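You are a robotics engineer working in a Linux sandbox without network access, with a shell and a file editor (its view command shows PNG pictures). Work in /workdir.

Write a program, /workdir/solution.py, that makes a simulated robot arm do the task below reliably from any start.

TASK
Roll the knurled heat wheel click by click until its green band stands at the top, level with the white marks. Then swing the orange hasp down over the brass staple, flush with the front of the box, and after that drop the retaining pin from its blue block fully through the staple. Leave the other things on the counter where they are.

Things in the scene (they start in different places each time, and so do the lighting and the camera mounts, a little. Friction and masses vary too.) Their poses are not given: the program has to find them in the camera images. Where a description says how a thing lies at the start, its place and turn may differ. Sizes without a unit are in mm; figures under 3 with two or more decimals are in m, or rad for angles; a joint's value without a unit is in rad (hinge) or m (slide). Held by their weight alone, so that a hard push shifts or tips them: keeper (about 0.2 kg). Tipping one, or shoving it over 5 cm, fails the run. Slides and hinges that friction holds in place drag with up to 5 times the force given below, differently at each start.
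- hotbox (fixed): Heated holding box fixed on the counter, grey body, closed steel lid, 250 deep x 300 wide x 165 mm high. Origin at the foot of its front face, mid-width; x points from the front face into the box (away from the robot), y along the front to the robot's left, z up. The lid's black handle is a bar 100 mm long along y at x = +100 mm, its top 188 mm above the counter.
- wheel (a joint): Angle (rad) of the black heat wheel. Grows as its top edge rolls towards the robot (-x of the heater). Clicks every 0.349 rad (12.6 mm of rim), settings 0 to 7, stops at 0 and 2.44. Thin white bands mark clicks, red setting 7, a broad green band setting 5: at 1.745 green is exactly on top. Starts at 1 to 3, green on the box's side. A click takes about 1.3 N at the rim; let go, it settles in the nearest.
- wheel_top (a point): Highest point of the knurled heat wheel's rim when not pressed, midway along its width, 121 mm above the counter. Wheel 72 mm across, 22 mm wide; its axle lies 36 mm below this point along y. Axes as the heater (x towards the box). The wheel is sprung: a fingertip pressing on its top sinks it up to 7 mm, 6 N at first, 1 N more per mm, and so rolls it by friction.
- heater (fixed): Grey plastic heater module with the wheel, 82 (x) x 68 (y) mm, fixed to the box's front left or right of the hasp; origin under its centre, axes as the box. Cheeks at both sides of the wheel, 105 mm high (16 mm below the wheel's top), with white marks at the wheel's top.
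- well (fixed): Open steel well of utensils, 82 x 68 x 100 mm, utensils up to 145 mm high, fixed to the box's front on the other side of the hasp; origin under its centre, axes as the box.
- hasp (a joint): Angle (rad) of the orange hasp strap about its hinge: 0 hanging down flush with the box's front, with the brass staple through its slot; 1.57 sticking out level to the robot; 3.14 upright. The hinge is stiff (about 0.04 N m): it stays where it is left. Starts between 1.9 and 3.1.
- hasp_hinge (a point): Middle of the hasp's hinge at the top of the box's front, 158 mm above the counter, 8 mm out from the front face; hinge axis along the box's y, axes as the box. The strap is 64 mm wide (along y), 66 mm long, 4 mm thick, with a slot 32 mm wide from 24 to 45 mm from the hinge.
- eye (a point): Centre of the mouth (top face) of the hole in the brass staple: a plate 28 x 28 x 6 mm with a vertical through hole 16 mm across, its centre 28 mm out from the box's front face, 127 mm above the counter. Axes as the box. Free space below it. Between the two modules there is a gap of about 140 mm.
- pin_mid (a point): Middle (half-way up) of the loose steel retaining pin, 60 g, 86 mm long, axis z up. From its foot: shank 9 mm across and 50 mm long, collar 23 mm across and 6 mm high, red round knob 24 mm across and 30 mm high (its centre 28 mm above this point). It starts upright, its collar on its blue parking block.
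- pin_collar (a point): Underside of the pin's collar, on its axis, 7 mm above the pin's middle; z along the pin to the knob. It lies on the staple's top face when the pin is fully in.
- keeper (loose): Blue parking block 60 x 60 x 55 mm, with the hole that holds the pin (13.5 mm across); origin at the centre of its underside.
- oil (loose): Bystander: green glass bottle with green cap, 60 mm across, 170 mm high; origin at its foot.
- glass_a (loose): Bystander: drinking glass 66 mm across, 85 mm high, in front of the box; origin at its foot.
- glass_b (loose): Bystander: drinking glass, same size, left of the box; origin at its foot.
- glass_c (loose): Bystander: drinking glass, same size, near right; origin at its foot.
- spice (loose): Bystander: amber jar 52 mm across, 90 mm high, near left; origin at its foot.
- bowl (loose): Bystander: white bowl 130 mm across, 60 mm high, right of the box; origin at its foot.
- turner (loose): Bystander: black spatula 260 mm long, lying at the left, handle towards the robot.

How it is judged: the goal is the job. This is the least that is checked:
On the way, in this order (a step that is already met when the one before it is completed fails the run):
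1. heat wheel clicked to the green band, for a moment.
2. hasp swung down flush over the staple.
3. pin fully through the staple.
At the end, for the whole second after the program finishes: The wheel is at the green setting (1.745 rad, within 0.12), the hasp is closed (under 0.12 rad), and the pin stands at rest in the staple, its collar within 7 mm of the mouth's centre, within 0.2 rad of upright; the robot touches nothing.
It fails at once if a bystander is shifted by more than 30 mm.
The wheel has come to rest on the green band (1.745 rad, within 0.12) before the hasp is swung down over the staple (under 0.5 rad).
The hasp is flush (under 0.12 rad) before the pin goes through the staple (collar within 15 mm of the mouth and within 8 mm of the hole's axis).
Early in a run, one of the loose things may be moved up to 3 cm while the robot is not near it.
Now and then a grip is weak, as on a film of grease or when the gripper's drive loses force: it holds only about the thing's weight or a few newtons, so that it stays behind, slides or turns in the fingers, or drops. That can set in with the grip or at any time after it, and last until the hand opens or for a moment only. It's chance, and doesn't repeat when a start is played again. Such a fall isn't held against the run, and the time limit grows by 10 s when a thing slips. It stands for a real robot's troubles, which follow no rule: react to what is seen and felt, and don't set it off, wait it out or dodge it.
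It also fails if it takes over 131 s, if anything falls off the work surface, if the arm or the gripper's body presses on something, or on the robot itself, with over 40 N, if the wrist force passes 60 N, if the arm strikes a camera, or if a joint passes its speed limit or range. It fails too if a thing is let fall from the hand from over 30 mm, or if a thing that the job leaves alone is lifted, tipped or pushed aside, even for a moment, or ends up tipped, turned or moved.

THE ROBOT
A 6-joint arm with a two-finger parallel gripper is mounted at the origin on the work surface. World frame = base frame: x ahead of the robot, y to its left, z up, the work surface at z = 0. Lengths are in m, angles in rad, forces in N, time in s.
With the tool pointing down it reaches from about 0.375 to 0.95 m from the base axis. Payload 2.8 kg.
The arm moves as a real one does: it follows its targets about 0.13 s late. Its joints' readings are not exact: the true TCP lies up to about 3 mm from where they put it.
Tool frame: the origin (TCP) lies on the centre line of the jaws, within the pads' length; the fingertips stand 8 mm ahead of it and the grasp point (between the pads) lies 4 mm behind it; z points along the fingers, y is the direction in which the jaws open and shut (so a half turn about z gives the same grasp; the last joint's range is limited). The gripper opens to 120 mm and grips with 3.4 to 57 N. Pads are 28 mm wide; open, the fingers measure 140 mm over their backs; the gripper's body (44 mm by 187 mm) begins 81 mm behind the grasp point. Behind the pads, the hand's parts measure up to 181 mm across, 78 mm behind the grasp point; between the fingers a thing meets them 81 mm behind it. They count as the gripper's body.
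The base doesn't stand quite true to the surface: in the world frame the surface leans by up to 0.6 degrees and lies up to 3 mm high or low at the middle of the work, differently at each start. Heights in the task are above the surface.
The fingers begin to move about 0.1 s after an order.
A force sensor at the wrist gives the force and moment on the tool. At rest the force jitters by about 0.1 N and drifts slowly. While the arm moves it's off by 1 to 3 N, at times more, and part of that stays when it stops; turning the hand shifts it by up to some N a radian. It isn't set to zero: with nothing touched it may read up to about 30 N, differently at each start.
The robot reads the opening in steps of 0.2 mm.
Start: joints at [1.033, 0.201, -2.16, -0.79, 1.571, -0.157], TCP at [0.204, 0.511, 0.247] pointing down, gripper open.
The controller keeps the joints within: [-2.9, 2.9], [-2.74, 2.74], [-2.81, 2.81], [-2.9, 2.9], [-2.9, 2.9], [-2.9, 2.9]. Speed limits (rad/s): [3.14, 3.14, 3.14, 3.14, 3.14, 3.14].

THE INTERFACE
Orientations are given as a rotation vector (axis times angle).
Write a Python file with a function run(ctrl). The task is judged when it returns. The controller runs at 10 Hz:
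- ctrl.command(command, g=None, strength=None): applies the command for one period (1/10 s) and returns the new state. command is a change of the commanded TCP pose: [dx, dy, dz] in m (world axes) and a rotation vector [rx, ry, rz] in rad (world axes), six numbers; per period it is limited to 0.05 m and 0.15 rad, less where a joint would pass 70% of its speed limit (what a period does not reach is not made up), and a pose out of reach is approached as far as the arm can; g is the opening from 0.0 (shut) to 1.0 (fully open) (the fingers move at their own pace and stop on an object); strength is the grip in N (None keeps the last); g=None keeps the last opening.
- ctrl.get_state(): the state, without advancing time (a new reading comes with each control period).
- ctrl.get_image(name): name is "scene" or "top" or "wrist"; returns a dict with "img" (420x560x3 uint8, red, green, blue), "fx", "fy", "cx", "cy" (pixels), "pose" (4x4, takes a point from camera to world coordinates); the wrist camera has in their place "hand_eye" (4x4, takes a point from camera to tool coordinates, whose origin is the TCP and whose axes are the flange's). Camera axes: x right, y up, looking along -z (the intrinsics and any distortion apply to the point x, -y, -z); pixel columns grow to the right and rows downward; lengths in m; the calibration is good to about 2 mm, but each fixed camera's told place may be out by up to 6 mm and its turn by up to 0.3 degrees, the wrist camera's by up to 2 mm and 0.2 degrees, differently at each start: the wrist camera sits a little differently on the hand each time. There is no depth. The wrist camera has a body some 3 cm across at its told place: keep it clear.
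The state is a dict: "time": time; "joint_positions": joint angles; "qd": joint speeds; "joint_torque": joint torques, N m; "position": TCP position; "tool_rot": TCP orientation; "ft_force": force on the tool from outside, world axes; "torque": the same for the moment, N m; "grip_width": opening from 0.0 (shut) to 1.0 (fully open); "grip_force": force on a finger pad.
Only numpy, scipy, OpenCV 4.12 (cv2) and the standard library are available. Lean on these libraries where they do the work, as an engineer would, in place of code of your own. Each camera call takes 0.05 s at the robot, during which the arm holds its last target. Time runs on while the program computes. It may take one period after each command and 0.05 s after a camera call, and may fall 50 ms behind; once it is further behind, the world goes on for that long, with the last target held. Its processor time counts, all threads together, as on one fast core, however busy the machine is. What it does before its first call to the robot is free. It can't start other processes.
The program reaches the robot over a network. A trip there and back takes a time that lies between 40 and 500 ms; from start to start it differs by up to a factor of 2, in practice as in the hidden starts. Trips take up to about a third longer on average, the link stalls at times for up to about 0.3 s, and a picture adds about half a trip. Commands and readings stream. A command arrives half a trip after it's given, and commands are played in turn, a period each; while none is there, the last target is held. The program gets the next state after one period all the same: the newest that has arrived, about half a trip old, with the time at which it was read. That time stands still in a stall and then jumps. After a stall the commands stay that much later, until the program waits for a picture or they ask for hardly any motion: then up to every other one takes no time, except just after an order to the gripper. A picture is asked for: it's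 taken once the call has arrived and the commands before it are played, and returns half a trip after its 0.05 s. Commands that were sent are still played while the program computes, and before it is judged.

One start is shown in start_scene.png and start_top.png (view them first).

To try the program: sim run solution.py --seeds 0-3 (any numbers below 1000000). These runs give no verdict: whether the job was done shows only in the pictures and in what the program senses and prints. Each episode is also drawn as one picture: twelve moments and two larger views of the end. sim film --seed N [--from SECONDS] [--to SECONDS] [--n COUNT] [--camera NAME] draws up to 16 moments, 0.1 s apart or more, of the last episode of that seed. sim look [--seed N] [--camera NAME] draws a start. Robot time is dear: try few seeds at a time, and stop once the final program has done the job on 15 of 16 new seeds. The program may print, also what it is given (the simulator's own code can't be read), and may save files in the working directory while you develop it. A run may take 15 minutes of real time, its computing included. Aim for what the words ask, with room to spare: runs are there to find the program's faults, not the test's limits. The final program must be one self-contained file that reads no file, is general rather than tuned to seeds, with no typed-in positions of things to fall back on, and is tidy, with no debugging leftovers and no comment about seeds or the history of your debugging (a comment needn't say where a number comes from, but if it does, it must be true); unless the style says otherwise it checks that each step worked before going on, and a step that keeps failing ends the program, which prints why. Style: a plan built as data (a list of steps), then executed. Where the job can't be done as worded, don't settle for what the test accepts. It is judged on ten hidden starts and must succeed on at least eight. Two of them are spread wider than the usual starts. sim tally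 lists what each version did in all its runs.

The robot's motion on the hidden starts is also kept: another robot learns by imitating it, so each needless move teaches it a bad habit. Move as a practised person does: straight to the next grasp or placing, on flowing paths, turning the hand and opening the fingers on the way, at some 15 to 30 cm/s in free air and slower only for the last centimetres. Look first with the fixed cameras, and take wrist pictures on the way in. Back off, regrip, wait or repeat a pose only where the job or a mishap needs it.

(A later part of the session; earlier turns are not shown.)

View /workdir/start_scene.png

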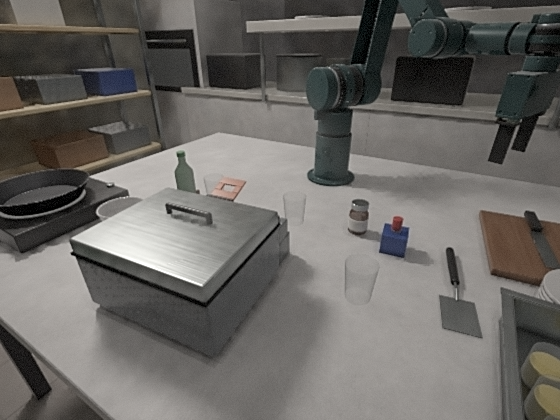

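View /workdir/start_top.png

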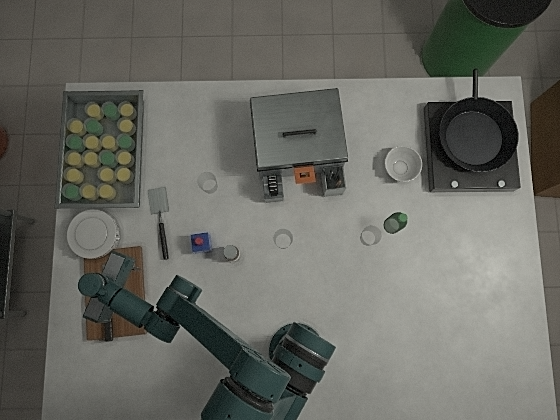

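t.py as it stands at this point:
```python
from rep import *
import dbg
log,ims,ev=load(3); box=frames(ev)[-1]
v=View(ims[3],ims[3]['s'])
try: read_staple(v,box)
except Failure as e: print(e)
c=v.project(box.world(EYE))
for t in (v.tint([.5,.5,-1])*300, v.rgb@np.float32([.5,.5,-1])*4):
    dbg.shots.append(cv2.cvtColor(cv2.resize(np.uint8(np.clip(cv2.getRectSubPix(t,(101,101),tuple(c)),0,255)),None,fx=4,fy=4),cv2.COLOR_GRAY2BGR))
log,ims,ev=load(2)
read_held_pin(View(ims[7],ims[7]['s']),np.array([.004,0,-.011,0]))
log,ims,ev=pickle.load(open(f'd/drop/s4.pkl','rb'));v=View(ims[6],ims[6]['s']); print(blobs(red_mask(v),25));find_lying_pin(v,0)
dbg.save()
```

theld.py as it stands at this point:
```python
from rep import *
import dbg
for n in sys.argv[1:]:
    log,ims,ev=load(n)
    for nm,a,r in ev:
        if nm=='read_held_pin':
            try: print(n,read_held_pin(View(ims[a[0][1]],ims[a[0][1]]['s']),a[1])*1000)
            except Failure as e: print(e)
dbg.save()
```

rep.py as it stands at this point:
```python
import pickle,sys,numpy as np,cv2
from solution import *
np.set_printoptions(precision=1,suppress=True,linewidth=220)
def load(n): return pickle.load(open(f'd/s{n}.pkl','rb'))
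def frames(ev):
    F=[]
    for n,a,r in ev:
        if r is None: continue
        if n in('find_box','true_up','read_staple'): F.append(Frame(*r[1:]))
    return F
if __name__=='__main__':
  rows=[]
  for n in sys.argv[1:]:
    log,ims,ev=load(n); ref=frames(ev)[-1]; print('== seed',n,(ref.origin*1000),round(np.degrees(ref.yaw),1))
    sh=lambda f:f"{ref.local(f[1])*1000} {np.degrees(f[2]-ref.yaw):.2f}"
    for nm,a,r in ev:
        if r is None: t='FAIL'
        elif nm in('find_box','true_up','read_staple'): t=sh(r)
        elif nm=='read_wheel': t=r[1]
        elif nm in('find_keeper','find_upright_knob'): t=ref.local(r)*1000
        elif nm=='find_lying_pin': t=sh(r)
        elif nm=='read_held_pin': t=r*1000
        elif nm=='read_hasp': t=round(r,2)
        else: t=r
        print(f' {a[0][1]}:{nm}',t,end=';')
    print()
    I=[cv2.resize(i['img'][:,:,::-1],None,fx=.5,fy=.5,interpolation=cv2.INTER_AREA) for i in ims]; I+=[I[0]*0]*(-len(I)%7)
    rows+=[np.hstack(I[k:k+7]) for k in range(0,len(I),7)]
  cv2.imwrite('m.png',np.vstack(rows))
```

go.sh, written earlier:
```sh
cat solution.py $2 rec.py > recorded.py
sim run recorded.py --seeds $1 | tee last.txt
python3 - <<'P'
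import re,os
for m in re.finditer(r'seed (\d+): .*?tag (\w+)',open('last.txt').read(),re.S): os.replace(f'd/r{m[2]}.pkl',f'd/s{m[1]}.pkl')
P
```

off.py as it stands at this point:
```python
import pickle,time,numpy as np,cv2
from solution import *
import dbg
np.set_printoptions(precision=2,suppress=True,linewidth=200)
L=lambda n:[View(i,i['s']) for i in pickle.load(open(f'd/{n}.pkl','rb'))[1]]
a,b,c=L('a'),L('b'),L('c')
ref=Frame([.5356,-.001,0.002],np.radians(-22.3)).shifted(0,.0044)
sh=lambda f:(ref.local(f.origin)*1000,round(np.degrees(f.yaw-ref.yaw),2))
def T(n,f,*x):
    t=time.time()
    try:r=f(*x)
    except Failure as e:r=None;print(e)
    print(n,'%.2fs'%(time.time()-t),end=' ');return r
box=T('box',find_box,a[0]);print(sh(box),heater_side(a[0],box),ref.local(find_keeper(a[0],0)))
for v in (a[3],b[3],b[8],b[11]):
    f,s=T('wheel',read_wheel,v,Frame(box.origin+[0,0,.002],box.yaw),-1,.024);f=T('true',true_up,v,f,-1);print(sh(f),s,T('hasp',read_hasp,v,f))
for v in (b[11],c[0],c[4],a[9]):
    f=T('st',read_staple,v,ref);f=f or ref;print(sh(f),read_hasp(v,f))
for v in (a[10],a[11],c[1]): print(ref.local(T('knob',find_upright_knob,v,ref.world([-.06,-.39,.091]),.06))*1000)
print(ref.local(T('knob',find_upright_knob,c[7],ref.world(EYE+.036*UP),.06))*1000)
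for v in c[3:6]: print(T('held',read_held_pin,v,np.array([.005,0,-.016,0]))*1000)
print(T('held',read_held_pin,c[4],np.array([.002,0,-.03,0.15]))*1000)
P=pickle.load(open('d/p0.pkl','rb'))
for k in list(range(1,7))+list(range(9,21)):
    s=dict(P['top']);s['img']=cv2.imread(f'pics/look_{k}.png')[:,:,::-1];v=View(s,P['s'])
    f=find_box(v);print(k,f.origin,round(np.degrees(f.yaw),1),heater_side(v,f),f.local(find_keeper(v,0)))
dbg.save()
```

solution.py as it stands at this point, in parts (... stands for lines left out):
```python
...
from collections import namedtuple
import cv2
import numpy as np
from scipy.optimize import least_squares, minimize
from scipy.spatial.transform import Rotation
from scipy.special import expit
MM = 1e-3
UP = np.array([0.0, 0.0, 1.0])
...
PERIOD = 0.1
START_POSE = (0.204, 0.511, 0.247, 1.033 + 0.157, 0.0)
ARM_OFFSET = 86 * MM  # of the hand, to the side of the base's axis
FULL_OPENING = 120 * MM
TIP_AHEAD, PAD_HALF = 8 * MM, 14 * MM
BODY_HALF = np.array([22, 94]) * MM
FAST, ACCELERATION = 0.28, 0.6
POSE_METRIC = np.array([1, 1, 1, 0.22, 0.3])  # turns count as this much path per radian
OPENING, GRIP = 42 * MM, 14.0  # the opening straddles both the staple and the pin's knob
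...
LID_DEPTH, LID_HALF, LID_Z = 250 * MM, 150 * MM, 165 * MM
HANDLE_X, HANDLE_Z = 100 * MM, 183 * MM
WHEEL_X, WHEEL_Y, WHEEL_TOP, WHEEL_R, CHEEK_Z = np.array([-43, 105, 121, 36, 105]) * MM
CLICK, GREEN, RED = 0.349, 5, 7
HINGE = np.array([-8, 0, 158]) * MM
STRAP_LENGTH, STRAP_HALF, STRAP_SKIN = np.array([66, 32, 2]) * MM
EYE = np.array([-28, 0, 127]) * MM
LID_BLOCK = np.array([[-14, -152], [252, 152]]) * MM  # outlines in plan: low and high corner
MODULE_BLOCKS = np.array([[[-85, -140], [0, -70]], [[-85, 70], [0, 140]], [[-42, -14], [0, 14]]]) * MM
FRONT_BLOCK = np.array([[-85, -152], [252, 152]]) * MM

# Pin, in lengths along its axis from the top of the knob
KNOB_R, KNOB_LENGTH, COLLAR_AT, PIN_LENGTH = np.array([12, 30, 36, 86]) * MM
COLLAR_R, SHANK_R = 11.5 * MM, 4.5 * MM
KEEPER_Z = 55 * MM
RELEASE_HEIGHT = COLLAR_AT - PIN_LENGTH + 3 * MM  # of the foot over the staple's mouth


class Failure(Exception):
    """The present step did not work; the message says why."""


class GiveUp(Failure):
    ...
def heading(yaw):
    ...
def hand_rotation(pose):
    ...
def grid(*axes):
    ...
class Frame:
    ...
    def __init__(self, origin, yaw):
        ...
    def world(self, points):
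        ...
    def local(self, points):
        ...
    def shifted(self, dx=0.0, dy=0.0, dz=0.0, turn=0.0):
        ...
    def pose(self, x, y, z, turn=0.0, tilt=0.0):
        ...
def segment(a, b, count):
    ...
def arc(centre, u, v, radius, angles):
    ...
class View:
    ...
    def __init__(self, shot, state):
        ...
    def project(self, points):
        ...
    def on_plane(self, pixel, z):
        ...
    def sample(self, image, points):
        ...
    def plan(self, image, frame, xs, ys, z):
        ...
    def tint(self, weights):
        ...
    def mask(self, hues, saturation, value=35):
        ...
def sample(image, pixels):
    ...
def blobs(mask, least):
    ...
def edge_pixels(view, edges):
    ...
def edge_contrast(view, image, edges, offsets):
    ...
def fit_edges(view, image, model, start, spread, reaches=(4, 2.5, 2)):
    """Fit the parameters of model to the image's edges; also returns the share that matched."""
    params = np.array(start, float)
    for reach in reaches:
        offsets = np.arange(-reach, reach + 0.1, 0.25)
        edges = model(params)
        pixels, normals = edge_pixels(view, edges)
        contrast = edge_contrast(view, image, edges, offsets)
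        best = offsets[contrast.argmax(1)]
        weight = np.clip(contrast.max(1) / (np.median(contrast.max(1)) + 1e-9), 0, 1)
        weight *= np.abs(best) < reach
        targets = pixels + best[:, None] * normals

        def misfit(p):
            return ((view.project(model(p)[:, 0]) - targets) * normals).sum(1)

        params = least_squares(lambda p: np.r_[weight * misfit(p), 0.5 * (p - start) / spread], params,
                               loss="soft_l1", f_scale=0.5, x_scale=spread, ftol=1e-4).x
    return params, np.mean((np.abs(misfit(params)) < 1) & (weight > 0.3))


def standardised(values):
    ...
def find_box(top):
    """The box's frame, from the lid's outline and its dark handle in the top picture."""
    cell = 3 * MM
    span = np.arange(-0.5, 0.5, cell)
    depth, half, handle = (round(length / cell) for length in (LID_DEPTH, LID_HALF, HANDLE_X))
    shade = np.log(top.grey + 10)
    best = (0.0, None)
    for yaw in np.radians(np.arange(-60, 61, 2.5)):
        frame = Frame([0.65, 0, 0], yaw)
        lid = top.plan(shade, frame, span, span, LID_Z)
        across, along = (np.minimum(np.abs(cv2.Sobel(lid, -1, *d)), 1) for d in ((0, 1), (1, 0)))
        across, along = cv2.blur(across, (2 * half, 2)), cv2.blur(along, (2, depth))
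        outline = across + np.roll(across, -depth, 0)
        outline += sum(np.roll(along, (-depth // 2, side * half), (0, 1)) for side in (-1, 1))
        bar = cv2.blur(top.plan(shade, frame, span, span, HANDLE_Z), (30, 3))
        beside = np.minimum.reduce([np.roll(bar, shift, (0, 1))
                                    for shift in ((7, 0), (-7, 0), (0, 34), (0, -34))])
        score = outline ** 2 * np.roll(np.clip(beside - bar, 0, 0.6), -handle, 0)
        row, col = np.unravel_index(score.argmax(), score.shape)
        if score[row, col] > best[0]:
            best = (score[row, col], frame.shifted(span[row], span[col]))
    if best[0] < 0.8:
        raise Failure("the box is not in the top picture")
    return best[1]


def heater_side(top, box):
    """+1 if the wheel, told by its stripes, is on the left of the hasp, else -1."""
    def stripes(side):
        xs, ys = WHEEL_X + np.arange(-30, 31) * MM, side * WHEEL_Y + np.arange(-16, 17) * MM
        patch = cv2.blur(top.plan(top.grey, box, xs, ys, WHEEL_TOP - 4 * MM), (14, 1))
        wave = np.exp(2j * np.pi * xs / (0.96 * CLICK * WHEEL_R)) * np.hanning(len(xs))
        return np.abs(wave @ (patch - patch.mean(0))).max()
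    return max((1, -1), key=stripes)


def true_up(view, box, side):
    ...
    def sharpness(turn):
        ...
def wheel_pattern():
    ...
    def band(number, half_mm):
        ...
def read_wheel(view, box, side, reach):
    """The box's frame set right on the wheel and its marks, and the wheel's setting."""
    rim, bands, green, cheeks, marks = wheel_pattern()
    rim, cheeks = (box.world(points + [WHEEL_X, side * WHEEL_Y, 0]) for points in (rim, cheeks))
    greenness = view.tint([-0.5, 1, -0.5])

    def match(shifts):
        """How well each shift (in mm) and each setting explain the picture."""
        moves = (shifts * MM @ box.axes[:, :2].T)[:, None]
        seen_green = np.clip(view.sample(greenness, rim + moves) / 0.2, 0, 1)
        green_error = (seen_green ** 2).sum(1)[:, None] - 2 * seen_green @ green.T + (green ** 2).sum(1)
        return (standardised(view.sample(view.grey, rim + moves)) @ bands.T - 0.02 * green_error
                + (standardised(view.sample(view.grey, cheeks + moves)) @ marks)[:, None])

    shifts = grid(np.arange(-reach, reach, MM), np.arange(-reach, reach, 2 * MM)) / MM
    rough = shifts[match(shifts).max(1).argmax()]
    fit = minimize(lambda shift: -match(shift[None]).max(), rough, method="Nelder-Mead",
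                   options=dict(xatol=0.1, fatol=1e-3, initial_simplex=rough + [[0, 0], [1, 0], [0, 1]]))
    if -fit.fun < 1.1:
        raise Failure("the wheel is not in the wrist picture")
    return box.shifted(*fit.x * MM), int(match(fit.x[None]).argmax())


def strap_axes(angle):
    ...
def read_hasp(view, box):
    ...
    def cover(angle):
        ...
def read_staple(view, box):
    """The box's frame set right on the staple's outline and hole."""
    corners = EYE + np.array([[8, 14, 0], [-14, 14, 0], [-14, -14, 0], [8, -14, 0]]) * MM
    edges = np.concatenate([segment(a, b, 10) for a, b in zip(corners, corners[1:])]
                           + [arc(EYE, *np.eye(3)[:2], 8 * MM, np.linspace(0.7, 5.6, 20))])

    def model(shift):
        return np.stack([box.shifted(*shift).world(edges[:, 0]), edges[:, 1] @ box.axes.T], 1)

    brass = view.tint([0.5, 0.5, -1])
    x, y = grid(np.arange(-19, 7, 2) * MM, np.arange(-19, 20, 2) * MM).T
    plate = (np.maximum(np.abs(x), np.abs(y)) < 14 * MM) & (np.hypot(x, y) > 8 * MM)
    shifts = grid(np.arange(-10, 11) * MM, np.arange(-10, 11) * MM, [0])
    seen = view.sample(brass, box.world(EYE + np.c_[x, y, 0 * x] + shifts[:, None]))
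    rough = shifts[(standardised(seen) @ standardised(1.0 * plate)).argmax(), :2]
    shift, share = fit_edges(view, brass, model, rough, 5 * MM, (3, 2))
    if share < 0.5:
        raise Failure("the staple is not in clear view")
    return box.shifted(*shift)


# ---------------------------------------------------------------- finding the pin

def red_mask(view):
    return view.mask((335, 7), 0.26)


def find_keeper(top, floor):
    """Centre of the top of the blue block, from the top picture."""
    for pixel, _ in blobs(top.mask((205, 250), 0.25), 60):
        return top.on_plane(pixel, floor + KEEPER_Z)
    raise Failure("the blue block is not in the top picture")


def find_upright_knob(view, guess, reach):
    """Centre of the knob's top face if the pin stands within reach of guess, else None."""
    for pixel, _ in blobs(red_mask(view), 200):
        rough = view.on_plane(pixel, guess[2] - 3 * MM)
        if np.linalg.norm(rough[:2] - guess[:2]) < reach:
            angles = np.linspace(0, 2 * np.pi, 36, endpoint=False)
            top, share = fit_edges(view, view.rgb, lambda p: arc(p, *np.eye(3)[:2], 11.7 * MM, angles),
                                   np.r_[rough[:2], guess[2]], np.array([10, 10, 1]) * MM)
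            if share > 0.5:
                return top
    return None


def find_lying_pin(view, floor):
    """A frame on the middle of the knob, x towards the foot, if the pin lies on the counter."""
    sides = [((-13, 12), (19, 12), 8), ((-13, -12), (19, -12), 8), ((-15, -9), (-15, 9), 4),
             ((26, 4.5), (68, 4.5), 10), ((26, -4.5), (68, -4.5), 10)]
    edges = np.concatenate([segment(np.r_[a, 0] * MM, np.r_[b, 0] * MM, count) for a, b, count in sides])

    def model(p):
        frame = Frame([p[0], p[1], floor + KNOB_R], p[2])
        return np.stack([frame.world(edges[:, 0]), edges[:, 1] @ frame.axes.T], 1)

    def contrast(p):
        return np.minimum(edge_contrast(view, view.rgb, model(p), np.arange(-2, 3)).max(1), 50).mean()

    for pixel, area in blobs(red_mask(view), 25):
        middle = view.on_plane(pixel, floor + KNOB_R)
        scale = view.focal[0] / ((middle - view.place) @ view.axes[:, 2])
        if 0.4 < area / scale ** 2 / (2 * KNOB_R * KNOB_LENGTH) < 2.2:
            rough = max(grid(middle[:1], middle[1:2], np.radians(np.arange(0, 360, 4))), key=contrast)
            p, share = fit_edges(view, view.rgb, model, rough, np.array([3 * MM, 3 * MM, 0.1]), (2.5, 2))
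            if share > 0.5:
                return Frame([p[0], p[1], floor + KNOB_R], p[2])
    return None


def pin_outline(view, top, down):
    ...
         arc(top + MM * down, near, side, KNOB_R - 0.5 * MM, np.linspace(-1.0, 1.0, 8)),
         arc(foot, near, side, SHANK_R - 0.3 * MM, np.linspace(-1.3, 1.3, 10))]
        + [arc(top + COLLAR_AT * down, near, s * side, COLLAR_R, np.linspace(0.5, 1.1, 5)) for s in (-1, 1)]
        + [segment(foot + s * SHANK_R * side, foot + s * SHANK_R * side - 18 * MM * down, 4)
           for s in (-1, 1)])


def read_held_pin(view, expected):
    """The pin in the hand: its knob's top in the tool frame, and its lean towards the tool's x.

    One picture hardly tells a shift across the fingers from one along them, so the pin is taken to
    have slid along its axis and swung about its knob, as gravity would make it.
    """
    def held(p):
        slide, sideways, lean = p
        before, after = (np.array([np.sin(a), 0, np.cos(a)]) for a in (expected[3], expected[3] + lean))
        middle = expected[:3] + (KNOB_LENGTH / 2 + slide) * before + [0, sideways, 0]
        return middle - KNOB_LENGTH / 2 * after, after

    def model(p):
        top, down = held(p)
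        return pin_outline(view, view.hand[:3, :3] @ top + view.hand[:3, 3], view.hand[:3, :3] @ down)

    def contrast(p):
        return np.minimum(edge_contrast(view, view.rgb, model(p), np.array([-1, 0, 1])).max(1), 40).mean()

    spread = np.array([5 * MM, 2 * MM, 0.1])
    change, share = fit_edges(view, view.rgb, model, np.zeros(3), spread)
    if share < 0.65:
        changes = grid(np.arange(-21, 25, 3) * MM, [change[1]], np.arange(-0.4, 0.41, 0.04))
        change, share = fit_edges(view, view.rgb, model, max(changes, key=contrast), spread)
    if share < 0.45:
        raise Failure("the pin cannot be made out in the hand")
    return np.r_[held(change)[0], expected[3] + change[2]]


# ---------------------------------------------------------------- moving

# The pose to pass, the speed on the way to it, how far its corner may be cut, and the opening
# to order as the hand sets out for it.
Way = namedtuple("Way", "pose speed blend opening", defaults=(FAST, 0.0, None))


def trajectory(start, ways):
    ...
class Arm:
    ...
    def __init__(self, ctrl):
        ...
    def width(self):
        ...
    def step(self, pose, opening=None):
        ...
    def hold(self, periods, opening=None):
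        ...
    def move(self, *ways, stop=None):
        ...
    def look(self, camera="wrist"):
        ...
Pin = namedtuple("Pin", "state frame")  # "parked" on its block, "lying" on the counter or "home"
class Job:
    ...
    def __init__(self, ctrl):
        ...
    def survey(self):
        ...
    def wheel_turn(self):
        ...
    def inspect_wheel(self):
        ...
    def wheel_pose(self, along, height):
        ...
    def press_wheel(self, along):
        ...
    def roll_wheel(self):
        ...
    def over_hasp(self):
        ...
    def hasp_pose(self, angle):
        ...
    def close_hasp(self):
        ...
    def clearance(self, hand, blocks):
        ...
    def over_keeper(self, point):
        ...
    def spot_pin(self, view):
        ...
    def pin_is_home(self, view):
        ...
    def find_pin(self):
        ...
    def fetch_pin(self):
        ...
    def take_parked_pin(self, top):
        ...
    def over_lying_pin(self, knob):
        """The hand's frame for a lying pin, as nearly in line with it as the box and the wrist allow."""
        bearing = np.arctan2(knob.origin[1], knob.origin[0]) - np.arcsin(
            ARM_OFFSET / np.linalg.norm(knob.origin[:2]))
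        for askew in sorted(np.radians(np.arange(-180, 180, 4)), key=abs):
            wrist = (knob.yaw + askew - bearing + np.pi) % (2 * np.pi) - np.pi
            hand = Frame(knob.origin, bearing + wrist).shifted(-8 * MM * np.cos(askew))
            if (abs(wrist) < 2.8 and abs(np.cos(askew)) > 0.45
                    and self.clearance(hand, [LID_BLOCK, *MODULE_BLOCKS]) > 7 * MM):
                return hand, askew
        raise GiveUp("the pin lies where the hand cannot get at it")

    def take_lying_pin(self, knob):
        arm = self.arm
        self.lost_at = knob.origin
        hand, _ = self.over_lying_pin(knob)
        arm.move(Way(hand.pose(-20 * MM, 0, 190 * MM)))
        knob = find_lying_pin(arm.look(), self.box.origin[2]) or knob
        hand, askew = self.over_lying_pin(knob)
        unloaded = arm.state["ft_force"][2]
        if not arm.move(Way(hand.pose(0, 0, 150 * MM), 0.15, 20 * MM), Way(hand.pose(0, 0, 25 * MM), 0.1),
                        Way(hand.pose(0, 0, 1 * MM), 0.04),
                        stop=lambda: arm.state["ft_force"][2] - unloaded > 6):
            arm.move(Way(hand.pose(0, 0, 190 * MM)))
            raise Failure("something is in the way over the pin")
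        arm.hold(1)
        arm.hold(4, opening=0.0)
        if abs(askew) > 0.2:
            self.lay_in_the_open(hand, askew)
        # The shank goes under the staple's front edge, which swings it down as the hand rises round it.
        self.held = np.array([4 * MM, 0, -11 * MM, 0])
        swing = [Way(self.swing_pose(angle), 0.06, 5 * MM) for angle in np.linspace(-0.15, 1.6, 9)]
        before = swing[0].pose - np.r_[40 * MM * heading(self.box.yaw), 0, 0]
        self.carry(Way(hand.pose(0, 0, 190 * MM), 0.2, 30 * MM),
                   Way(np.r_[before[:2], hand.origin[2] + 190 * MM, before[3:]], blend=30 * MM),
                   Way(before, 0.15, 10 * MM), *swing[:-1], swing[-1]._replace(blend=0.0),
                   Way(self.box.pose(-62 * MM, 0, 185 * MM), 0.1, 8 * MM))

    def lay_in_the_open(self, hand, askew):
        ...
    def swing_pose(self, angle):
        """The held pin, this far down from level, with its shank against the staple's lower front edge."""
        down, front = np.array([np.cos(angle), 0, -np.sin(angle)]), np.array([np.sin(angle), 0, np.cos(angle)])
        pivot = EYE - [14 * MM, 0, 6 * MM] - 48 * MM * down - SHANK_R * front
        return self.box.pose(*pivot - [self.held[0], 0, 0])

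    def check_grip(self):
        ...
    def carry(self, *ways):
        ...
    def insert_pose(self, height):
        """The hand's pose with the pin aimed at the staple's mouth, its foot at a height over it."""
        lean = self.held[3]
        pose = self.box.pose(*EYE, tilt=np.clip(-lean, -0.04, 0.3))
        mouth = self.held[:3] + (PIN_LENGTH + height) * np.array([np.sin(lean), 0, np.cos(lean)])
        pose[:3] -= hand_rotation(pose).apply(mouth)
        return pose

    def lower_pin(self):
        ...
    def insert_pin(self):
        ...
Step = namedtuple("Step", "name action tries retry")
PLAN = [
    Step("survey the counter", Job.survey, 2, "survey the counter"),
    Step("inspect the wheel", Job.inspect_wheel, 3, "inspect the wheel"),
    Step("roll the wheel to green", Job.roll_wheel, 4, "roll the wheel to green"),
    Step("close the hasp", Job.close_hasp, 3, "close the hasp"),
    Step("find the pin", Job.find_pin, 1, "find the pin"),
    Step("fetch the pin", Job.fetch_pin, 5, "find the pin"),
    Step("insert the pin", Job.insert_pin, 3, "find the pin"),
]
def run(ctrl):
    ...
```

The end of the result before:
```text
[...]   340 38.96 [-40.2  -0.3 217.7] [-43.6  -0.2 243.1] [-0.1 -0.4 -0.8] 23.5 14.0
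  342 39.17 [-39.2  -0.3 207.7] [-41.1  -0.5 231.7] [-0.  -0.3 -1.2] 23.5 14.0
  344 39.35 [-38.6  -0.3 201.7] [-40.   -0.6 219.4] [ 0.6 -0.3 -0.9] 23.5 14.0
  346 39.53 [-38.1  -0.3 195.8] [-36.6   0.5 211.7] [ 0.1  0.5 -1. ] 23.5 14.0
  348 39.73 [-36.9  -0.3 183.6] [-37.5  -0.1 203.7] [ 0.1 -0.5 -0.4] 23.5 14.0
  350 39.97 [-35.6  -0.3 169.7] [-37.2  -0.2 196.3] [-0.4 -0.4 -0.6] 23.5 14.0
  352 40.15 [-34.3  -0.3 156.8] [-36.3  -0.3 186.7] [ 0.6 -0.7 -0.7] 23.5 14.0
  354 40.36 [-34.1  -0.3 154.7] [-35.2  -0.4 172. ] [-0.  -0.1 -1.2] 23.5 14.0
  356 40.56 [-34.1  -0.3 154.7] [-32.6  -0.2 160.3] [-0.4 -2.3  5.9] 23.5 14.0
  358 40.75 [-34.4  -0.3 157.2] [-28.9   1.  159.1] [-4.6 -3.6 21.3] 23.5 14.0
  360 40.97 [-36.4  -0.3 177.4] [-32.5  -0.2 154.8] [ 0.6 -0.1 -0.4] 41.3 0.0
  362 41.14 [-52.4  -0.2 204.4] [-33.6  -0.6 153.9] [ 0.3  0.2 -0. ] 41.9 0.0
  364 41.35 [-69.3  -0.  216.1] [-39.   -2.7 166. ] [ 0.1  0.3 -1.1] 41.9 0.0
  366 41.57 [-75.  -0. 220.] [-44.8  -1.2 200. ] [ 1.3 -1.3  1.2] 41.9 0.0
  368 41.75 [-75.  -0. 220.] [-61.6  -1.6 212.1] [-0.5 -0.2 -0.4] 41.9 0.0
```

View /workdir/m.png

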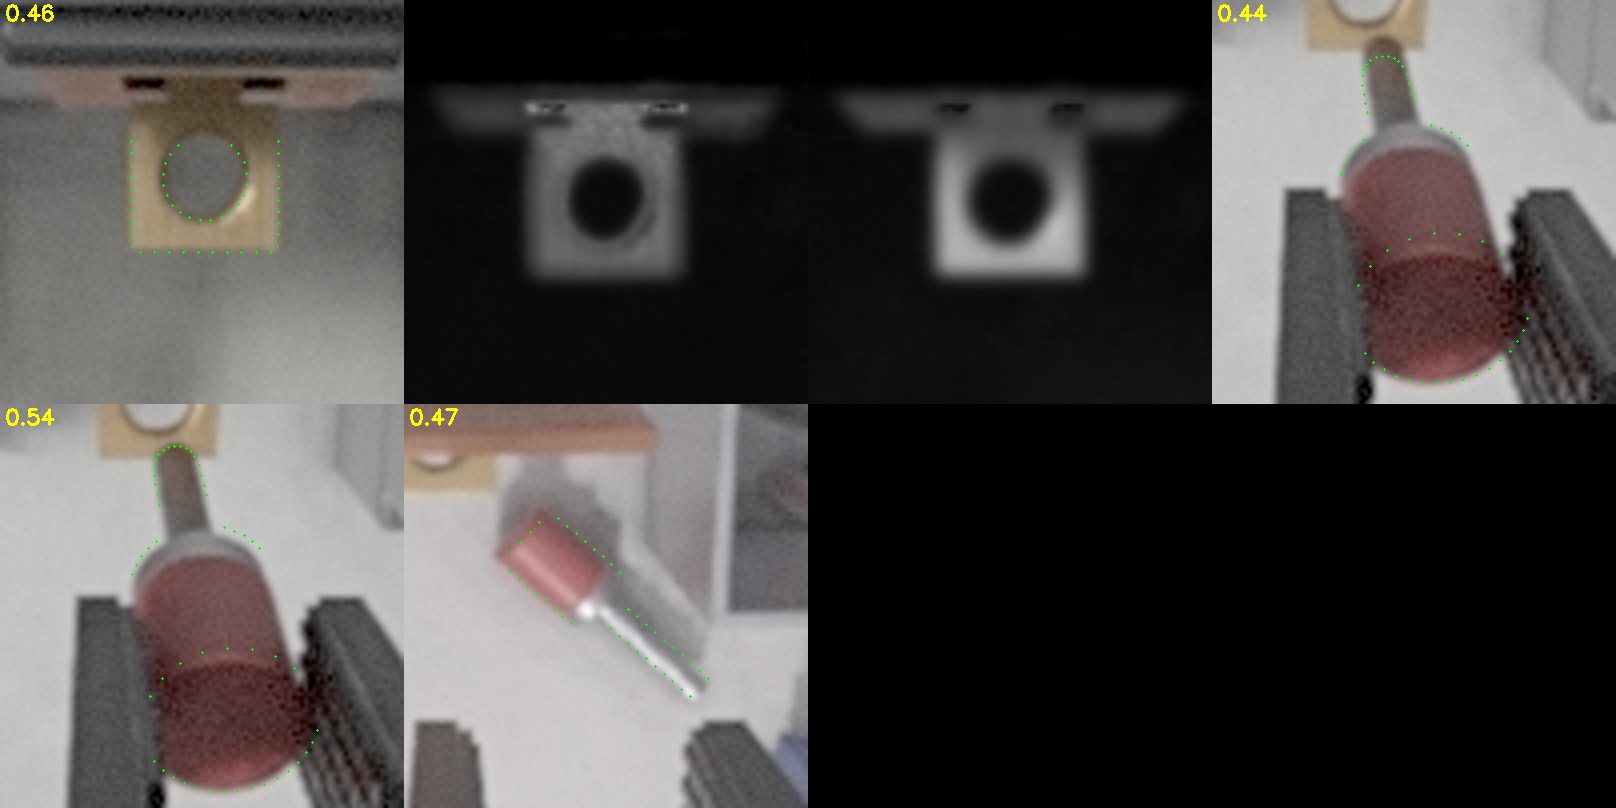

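```bash
cd /workdir; python3 - <<'E'
s=open('solution.py').read()
a=s.index('def read_held_pin'); b=s.index('# ---------------------------------------------------------------- moving')
s=s[:a]+'''def read_held_pin(view, expected):
    """The pin in the hand: its knob's top in the tool frame, and its lean towards the tool's x.

    One picture hardly tells a shift across the pads from one along them, so the shift across is
    set free only if the pin clearly does not sit as expected.
    """
    def model(p):
        down = view.hand[:3, :3] @ [np.sin(p[3]), 0, np.cos(p[3])]
        return pin_outline(view, view.hand[:3, :3] @ p[:3] + view.hand[:3, 3], down)

    def contrast(p):
        return np.minimum(edge_contrast(view, view.rgb, model(p), np.array([-1, 0, 1])).max(1), 40).mean()

    spread = np.array([3 * MM, 2 * MM, 5 * MM, 0.1])
    rest, share = fit_edges(view, view.rgb, lambda p: model(np.r_[expected[0], p]), expected[1:], spread[1:])
    held = np.r_[expected[0], rest]
    if share < 0.62:
        options = grid(np.arange(-7, 12, 2) * MM, held[1:2], np.arange(-32, 7, 4) * MM, np.arange(-0.3, 0.41, 0.04))
        held, share = max([(held, share), fit_edges(view, view.rgb, model, max(options, key=contrast), spread)],
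                          key=lambda fit: fit[1])
    if share < 0.4:
        raise Failure("the pin cannot be made out in the hand")
    return held


'''+s[b:]
s=s.replace("brass = view.tint([0.5, 0.5, -1])","brass = view.rgb @ np.float32([0.5, 0.5, -1])")
s=s.replace('''    rough = shifts[(standardised(seen) @ standardised(1.0 * plate)).argmax(), :2]
    shift, share = fit_edges(view, brass, model, rough, 5 * MM, (3, 2))
    if share < 0.5:
        raise Failure("the staple is not in clear view")
''','''    likeness = standardised(seen) @ standardised(1.0 * plate)
    if likeness.max() < 0.55:
        raise Failure("the staple is not in clear view")
    shift, _ = fit_edges(view, brass, model, shifts[likeness.argmax(), :2], 5 * MM, (3, 2))
''')
s=s.replace('''        if 0.4 < area / scale ** 2 / (2 * KNOB_R * KNOB_LENGTH) < 2.2:''','''        around = sample(blue, pixel + 22 * MM * scale * grid([-1, 0, 1], [-1, 0, 1]))
        if 0.4 < area / scale ** 2 / (2 * KNOB_R * KNOB_LENGTH) < 2.2 and around.mean() < 0.4:''')
s=s.replace('''    for pixel, area in blobs(red_mask(view), 25):''','''    blue = np.float32(blue_mask(view))
    for pixel, area in blobs(red_mask(view), 25):''')
s=s.replace('''            if share > 0.5:
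                return Frame(''','''            if share > 0.35:
                return Frame(''')
s=s.replace('''def find_keeper(''','''def blue_mask(view):
    return view.mask((205, 250), 0.25)


def find_keeper(''').replace("blobs(top.mask((205, 250), 0.25), 60)","blobs(blue_mask(top), 60)")
s=s.replace("PIN_LENGTH + 3 * MM","PIN_LENGTH + 4 * MM")
s=s.replace("self.held = np.array([4 * MM, 0, -11 * MM, 0])","self.held = np.array([1 * MM, 0, -7 * MM, 0.08])")
s=s.replace("return self.box.pose(*pivot - [self.held[0], 0, 0])","return self.box.pose(*pivot - [3 * MM, 0, 0])")
s=s.replace('''        lean = self.held[3]
        pose = self.box.pose(*EYE, tilt=np.clip(-lean, -0.04, 0.3))
''','''        lean = self.held[3]
        slant = max(2 * MM - self.held[0], 0) / KNOB_LENGTH  # keeps the pads off the hinge
        pose = self.box.pose(*EYE, tilt=np.clip(slant - lean, -0.04, 0.3))
''')
open('solution.py','w').write(s)
E
python3 t.py; python3 theld.py 2; bash go.sh 3-8; python3 rep.py 3 4 5 6 7 8
```

View /workdir/m.png

```text
[(array([311.7, 199.7]), np.int32(390))]
2 [ -4.1   0.4  -2.2 184.1]
seed 3: ran (29.9 s, 0.7 s of it while the program computed)
  peaks (forces smoothed over 0.04 s; joint_speed as a share of its limit): {'wrist_N': 9.1, 'joint_speed': 0.35}
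  printed:
    Done: the wheel is on green, the hasp is shut and the pin stands in the staple.
    tag 045febfc
seed 4: ran (26.5 s, 0.68 s of it while the program computed)
  peaks (forces smoothed over 0.04 s; joint_speed as a share of its limit): {'wrist_N': 11.27, 'joint_speed': 0.36}
  printed:
    Done: the wheel is on green, the hasp is shut and the pin stands in the staple.
    tag 046af2bc
seed 5: ran (27.02 s, 0.79 s of it while the program computed)
  peaks (forces smoothed over 0.04 s; joint_speed as a share of its limit): {'wrist_N': 10.52, 'joint_speed': 0.38}
  printed:
    Done: the wheel is on green, the hasp is shut and the pin stands in the staple.
    tag 0431e0aa
seed 6: ran (27.66 s, 0.79 s of it while the program computed)
  peaks (forces smoothed over 0.04 s; joint_speed as a share of its limit): {'wrist_N': 8.84, 'joint_speed': 0.38}
  printed:
    Done: the wheel is on green, the hasp is shut and the pin stands in the staple.
    tag 042f5868
seed 7: ran (28.22 s, 0.38 s of it while the program computed)
  peaks (forces smoothed over 0.04 s; joint_speed as a share of its limit): {'wrist_N': 11.01, 'joint_speed': 0.37}
  printed:
    Done: the wheel is on green, the hasp is shut and the pin stands in the staple.
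    tag 045aefe1
seed 8: ran (28.2 s, 0.35 s of it while the program computed)
  peaks (forces smoothed over 0.04 s; joint_speed as a share of its limit): {'wrist_N': 10.66, 'joint_speed': 0.37}
  printed:
    Done: the wheel is on green, the hasp is shut and the pin stands in the staple.
    tag 040cfe27
seed 3 drawn, picture: /workdir/pics/film_18_3.png
seed 4 drawn, picture: /workdir/pics/film_18_4.png
seed 5 drawn, picture: /workdir/pics/film_18_5.png
seed 6 drawn, picture: /workdir/pics/film_18_6.png
seed 7 drawn, picture: /workdir/pics/film_18_7.png
seed 8 drawn, picture: /workdir/pics/film_18_8.png
6 run
== seed 3 [702.3 -16.   -0.3] -1.6
 0:find_box [ 2.  -3.3  0.3] -0.90; 0:heater_side 1; 0:find_keeper [-331.  -408.2   55.3]; 1:read_wheel 2; 1:true_up [-1.4 -1.2  0.3] 0.00; 1:read_hasp 2.94; 2:read_wheel 5; 2:true_up [-0.5 -1.   0. ] 0.00; 2:read_hasp 2.94; 3:read_hasp 0.0; 3:read_staple [-0.3 -0.9  0. ] 0.00; 3:read_hasp 0.0; 4:find_upright_knob [-324.3 -410.5   91.6]; 5:read_staple [0. 0. 0.] 0.00; 5:read_held_pin [  5.   -0.5 -15.   -4.2]; 6:find_upright_knob [-29.   -1.5 164.7];
== seed 4 [674.8  -4.9   2.1] 13.6
 0:find_box [-4.1  2.2 -2.1] -1.10; 0:heater_side 1; 0:find_keeper [-204.7 -143.5   52.9]; 1:read_wheel 3; 1:true_up [-2.5 -0.5 -2.1] -0.05; 1:read_hasp 3.04; 2:read_wheel 5; 2:true_up [-0.6 -0.6  0. ] 0.00; 2:read_hasp 3.02; 3:read_hasp 0.0; 3:read_staple [-0.6 -1.   0. ] 0.00; 3:read_hasp 0.0; 4:find_upright_knob [-190.2 -147.8   89.2]; 5:read_staple [0. 0. 0.] 0.00; 5:read_held_pin [  5.   -0.1 -17.2  -4.9]; 6:find_upright_knob [-26.9  -1.  163.2];
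== seed 5 [582.8  91.4   0.4] -21.2
 0:find_box [-3.9 -0.6 -0.4] -1.35; 0:heater_side 1; 0:find_keeper [-182.2  242.6   54.6]; 1:read_wheel 3; 1:true_up [-2.3 -1.  -0.4] 0.00; 1:read_hasp 1.98; 2:read_wheel 5; 2:true_up [-1.1 -0.4  0. ] 0.00; 2:read_hasp 2.0; 3:read_hasp 0.0; 3:read_staple [-1.7  0.   0. ] 0.00; 3:read_hasp 0.0; 4:find_upright_knob [-179.5  253.2   90.7]; 5:read_staple [0. 0. 0.] 0.00; 5:read_held_pin [  5.    0.1 -17.9  -7.7]; 6:find_upright_knob [-27.1  -0.2 163.4];
== seed 6 [659.9   9.1   1.2] 3.4
 0:find_box [-0.3  1.3 -1.2] -0.90; 0:heater_side 1; 0:find_keeper [-206.  -295.9   53.8]; 1:read_wheel 2; 1:true_up [-0.2 -0.6 -1.2] 0.10; 1:read_hasp 1.98; 2:read_wheel 5; 2:true_up [-1.4 -0.4  0. ] 0.00; 2:read_hasp 2.0; 3:read_hasp 0.0; 3:read_staple [-1.  -1.4  0. ] 0.00; 3:read_hasp 0.0; 4:find_upright_knob [-197.6 -300.4   91.1]; 5:read_staple [0. 0. 0.] 0.00; 5:read_held_pin [  5.    0.5 -17.6  -9.2]; 6:find_upright_knob [-27.1  -1.  163.3];
== seed 7 [670.3 109.2   2.1] -21.0
 0:find_box [ 1.4 -6.5 -2.1] 1.00; 0:heater_side -1; 0:find_keeper [  52.8 -424.6   52.9]; 1:read_wheel 3; 1:true_up [ 1.4 -1.2 -2.1] -0.20; 1:read_hasp 2.34; 2:read_wheel 5; 2:true_up [ 0.5 -0.7  0. ] 0.00; 2:read_hasp 2.38; 3:read_hasp 0.02; 3:read_staple [-0.5 -0.6  0. ] 0.00; 3:read_hasp 0.0; 4:find_upright_knob [  65.7 -426.2   94. ]; 5:read_staple [0. 0. 0.] 0.00; 5:read_held_pin [  5.   -1.  -14.1 -15.6]; 6:find_upright_knob [-28.5   0.4 163.9];
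== seed 8 [610.8  -9.2  -0.5] -20.6
 0:find_box [-1.2 -4.   0.5] 0.60; 0:heater_side 1; 0:find_keeper [-322.9  292.1   55.5]; 1:read_wheel 3; 1:true_up [-2.5  0.4  0.5] 0.10; 1:read_hasp 2.4; 2:read_wheel 5; 2:true_up [-1.5  0.7  0. ] 0.00; 2:read_hasp 2.38; 3:read_hasp 0.02; 3:read_staple [-1.6  0.2  0. ] 0.00; 3:read_hasp 0.0; 4:find_upright_knob [-326.   301.2   90.4]; 5:read_staple [0. 0. 0.] 0.00; 5:read_held_pin [  5.   -0.6 -17.7  -8.2]; 6:find_upright_knob [-28.   -0.4 161.5];
```

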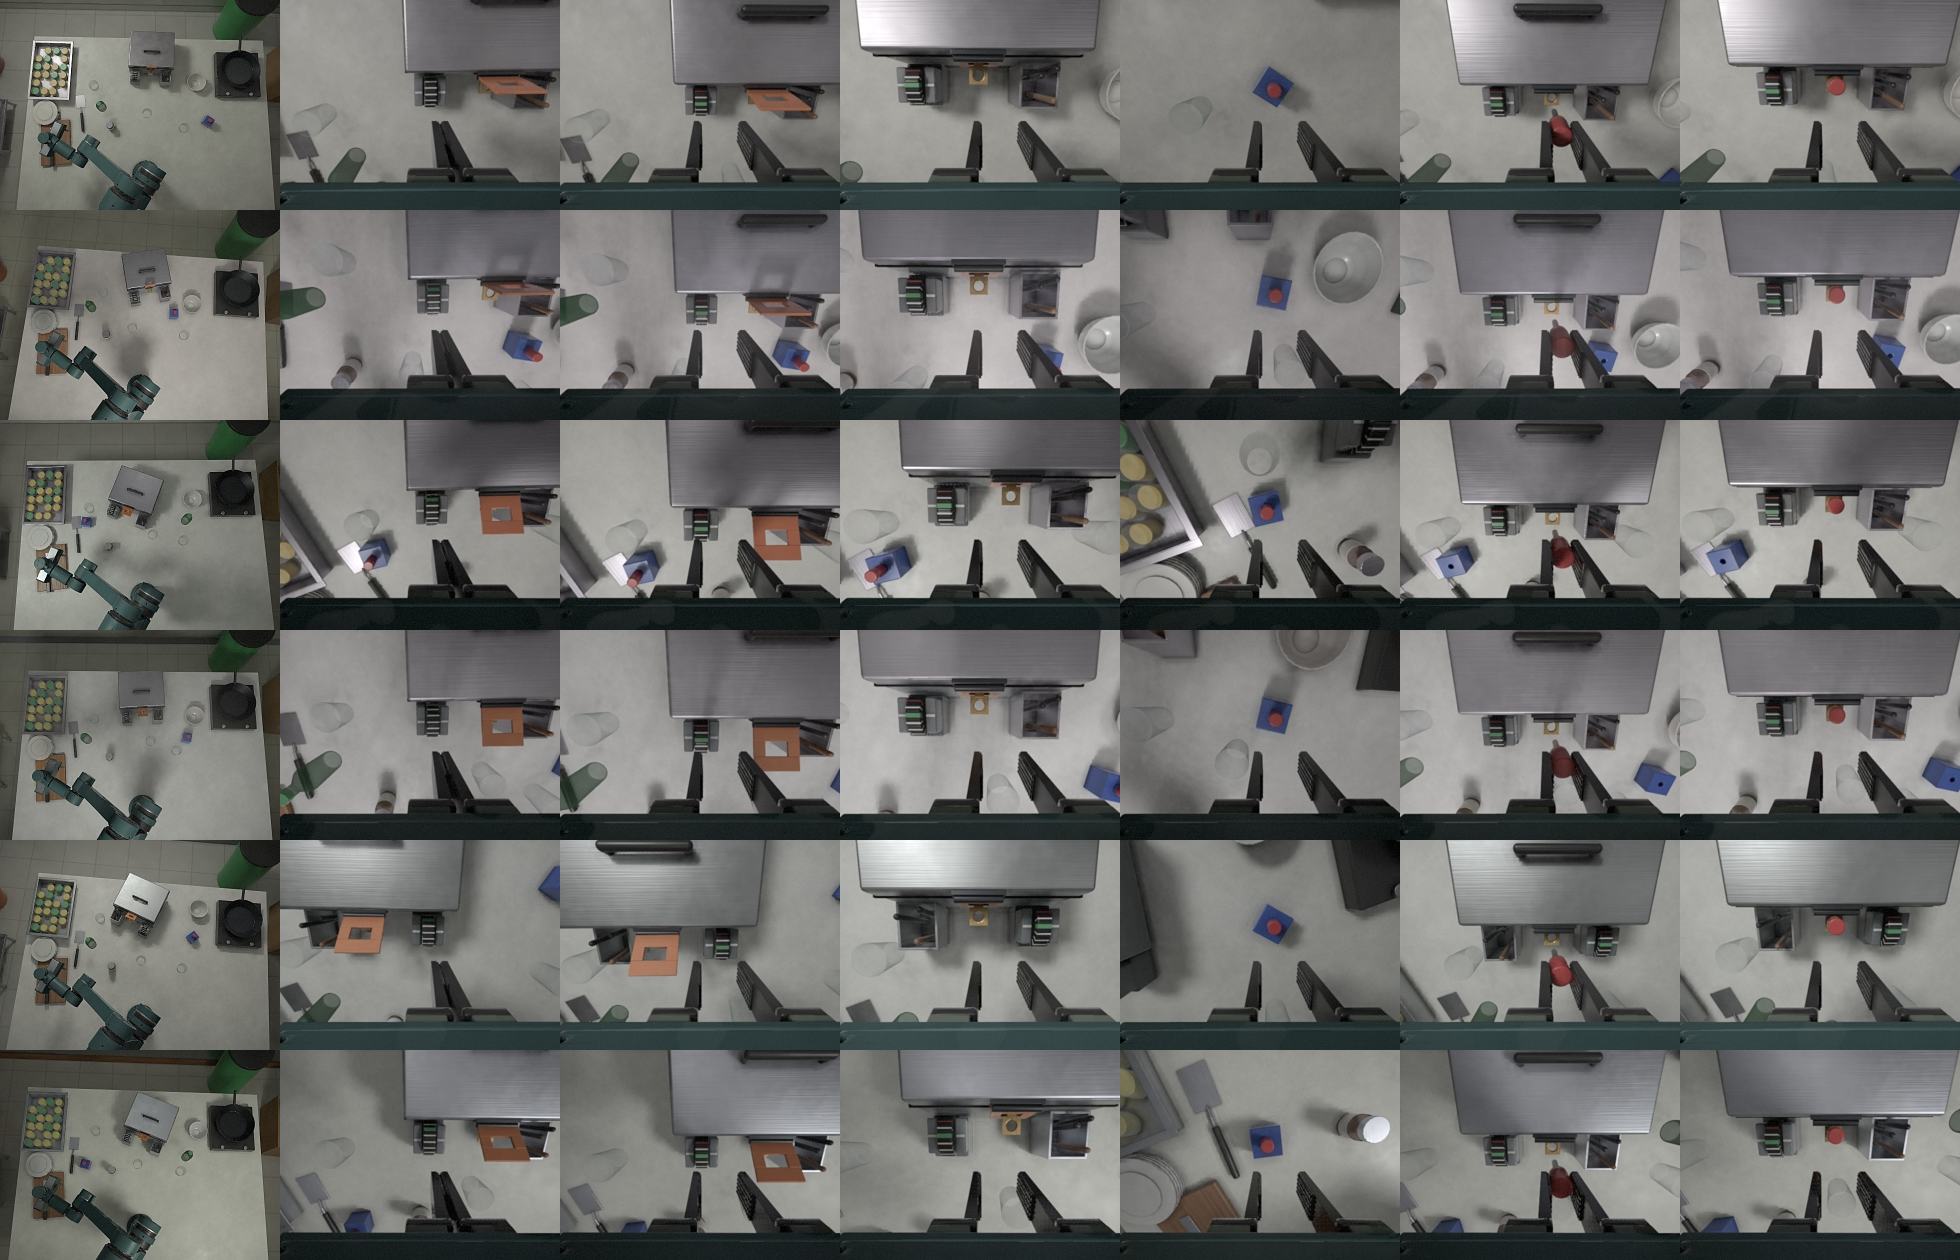

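```bash
cd /workdir; python3 - <<'E'
s=open('solution.py').read()
s=s.replace("self.held = np.array([1 * MM, 0, -7 * MM, 0.08])","self.held = np.array([-1 * MM, 0, -3 * MM, 0.05])")
s=s.replace("""        pivot = EYE - [14 * MM, 0, 6 * MM] - 48 * MM * down - SHANK_R * front
        return self.box.pose(*pivot - [3 * MM, 0, 0])""","""        return self.box.pose(*EYE - [14 * MM, 0, 6 * MM] - 60 * MM * down - SHANK_R * front)""")
s=s.replace("shifted(-8 * MM * np.cos(askew))","shifted(-12 * MM * np.cos(askew))").replace("Way(hand.pose(0, 0, 1 * MM), 0.04),","Way(hand.pose(0, 0, 0), 0.04),")
s=s.replace("Way(self.box.pose(-62 * MM, 0, 185 * MM), 0.1, 8 * MM))","Way(self.box.pose(-60 * MM, 0, 197 * MM), 0.1, 8 * MM))")
open('solution.py','w').write(s)
E
cat > marg.py <<'E'
from rep import *
import solution as S
src=open('solution.py').read()
src=src.replace("    if best[0] < 0.8:","    print('box %.1f'%best[0],end=' ')\n    if best[0] < 0.8:").replace("    return max((1, -1), key=stripes)","    print('side %.0f %.0f'%tuple(sorted([stripes(1),stripes(-1)])),end=' ')\n    return max((1, -1), key=stripes)")
src=src.replace("    if likeness.max()","    print('staple %.2f'%likeness.max(),end=' ')\n    if likeness.max()").replace("    if -fit.fun <","    o=np.sort(match(fit.x[None])[0]);print('wheel %.2f/%.2f'%(o[-1],o[-1]-o[-2]),end=' ')\n    if -fit.fun <")
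src=src.replace("    return params, np.mean((np.abs(misfit(params)) < 1) & (weight > 0.3))","    sh=np.mean((np.abs(misfit(params)) < 1) & (weight > 0.3))\n    if len(params)>2: print('fit %.2f'%sh,end=' ')\n    return params,sh")
G={};exec(src,G)
for n in sys.argv[1:]:
    log,ims,ev=load(n);print(n,end=': ')
    for nm,a,r in ev:
        a=[G['View'](ims[x[1]],ims[x[1]]['s']) if isinstance(x,tuple) and x[0]=='V' else G['Frame'](*x[1:]) if isinstance(x,tuple) else x for x in a]
        try: q=G[nm](*a)
        except G['Failure'] as e: print('FAIL',nm,end=' ')
        if nm=='read_hasp': last=a
    print('| hasp',[round(float(G['read_hasp'](last[0],last[1].shifted(d*MM))),2) for d in (-2,0,3,5,8)])
if len(sys.argv)>7:
  P=pickle.load(open('d/p0.pkl','rb'))
  for k in list(range(1,7))+list(range(9,21)):
    s=dict(P['top']);s['img']=cv2.imread(f'pics/look_{k}.png')[:,:,::-1];v=G['View'](s,P['s'])
    G['heater_side'](v,G['find_box'](v));print(G['blobs'](G['blue_mask'](v),10)[0][1],end=' | ')
E
python3 marg.py 2 3 4 5 6 7 8
```

```text
2: box 8.5 side 113 686 wheel 1.73/0.10 wheel 1.60/0.67 staple 0.93 fit 0.86 fit 0.55 fit 0.62 staple 0.91 fit 0.40 fit 0.79 fit 0.64 | hasp [0.0, 0.0, 0.04, 0.08, 0.14]
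3: box 5.0 side 36 852 wheel 1.76/0.16 wheel 1.60/0.65 staple 0.92 fit 0.83 staple 0.90 fit 0.87 fit 0.78 | hasp [0.0, 0.0, 0.06, 0.1, 0.16]
4: box 4.0 side 58 713 wheel 1.61/0.51 wheel 1.75/0.63 staple 0.93 fit 0.81 staple 0.91 fit 0.71 fit 0.72 | hasp [0.0, 0.0, 0.06, 0.08, 0.14]
5: box 7.2 side 73 833 wheel 1.56/0.55 wheel 1.69/0.63 staple 0.92 fit 0.83 staple 0.91 fit 0.77 fit 0.72 | hasp [0.0, 0.0, 0.04, 0.08, 0.14]
6: box 3.4 side 18 527 wheel 1.59/0.23 wheel 1.62/0.66 staple 0.93 fit 0.83 staple 0.91 fit 0.81 fit 0.78 | hasp [0.0, 0.0, 0.04, 0.08, 0.12]
7: box 7.4 side 84 700 wheel 1.62/0.56 wheel 1.66/0.71 staple 0.91 fit 0.75 staple 0.84 fit 0.83 fit 0.72 | hasp [0.0, 0.0, 0.06, 0.08, 0.14]
8: box 6.7 side 64 788 wheel 1.46/0.55 wheel 1.56/0.66 staple 0.93 fit 0.94 staple 0.91 fit 0.77 fit 0.78 | hasp [0.0, 0.0, 0.08, 0.12, 0.16]
box 6.0 side 112 892 248 | box 3.2 side 68 787 250 | box 6.9 side 90 653 270 | box 4.8 side 77 847 210 | box 3.1 side 51 731 197 | box 7.0 side 75 870 256 | box 4.2 side 20 538 174 | box 7.7 side 93 748 260 | box 7.2 side 82 805 226 | box 6.8 side 74 914 207 | box 5.7 side 31 650 258 | box 6.1 side 97 874 257 | box 5.5 side 110 785 266 | box 6.4 side 39 642 223 | box 7.9 side 69 707 247 | box 5.6 side 26 559 148 | box 5.4 side 89 764 233 | box 4.0 side 28 595 202 |
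```

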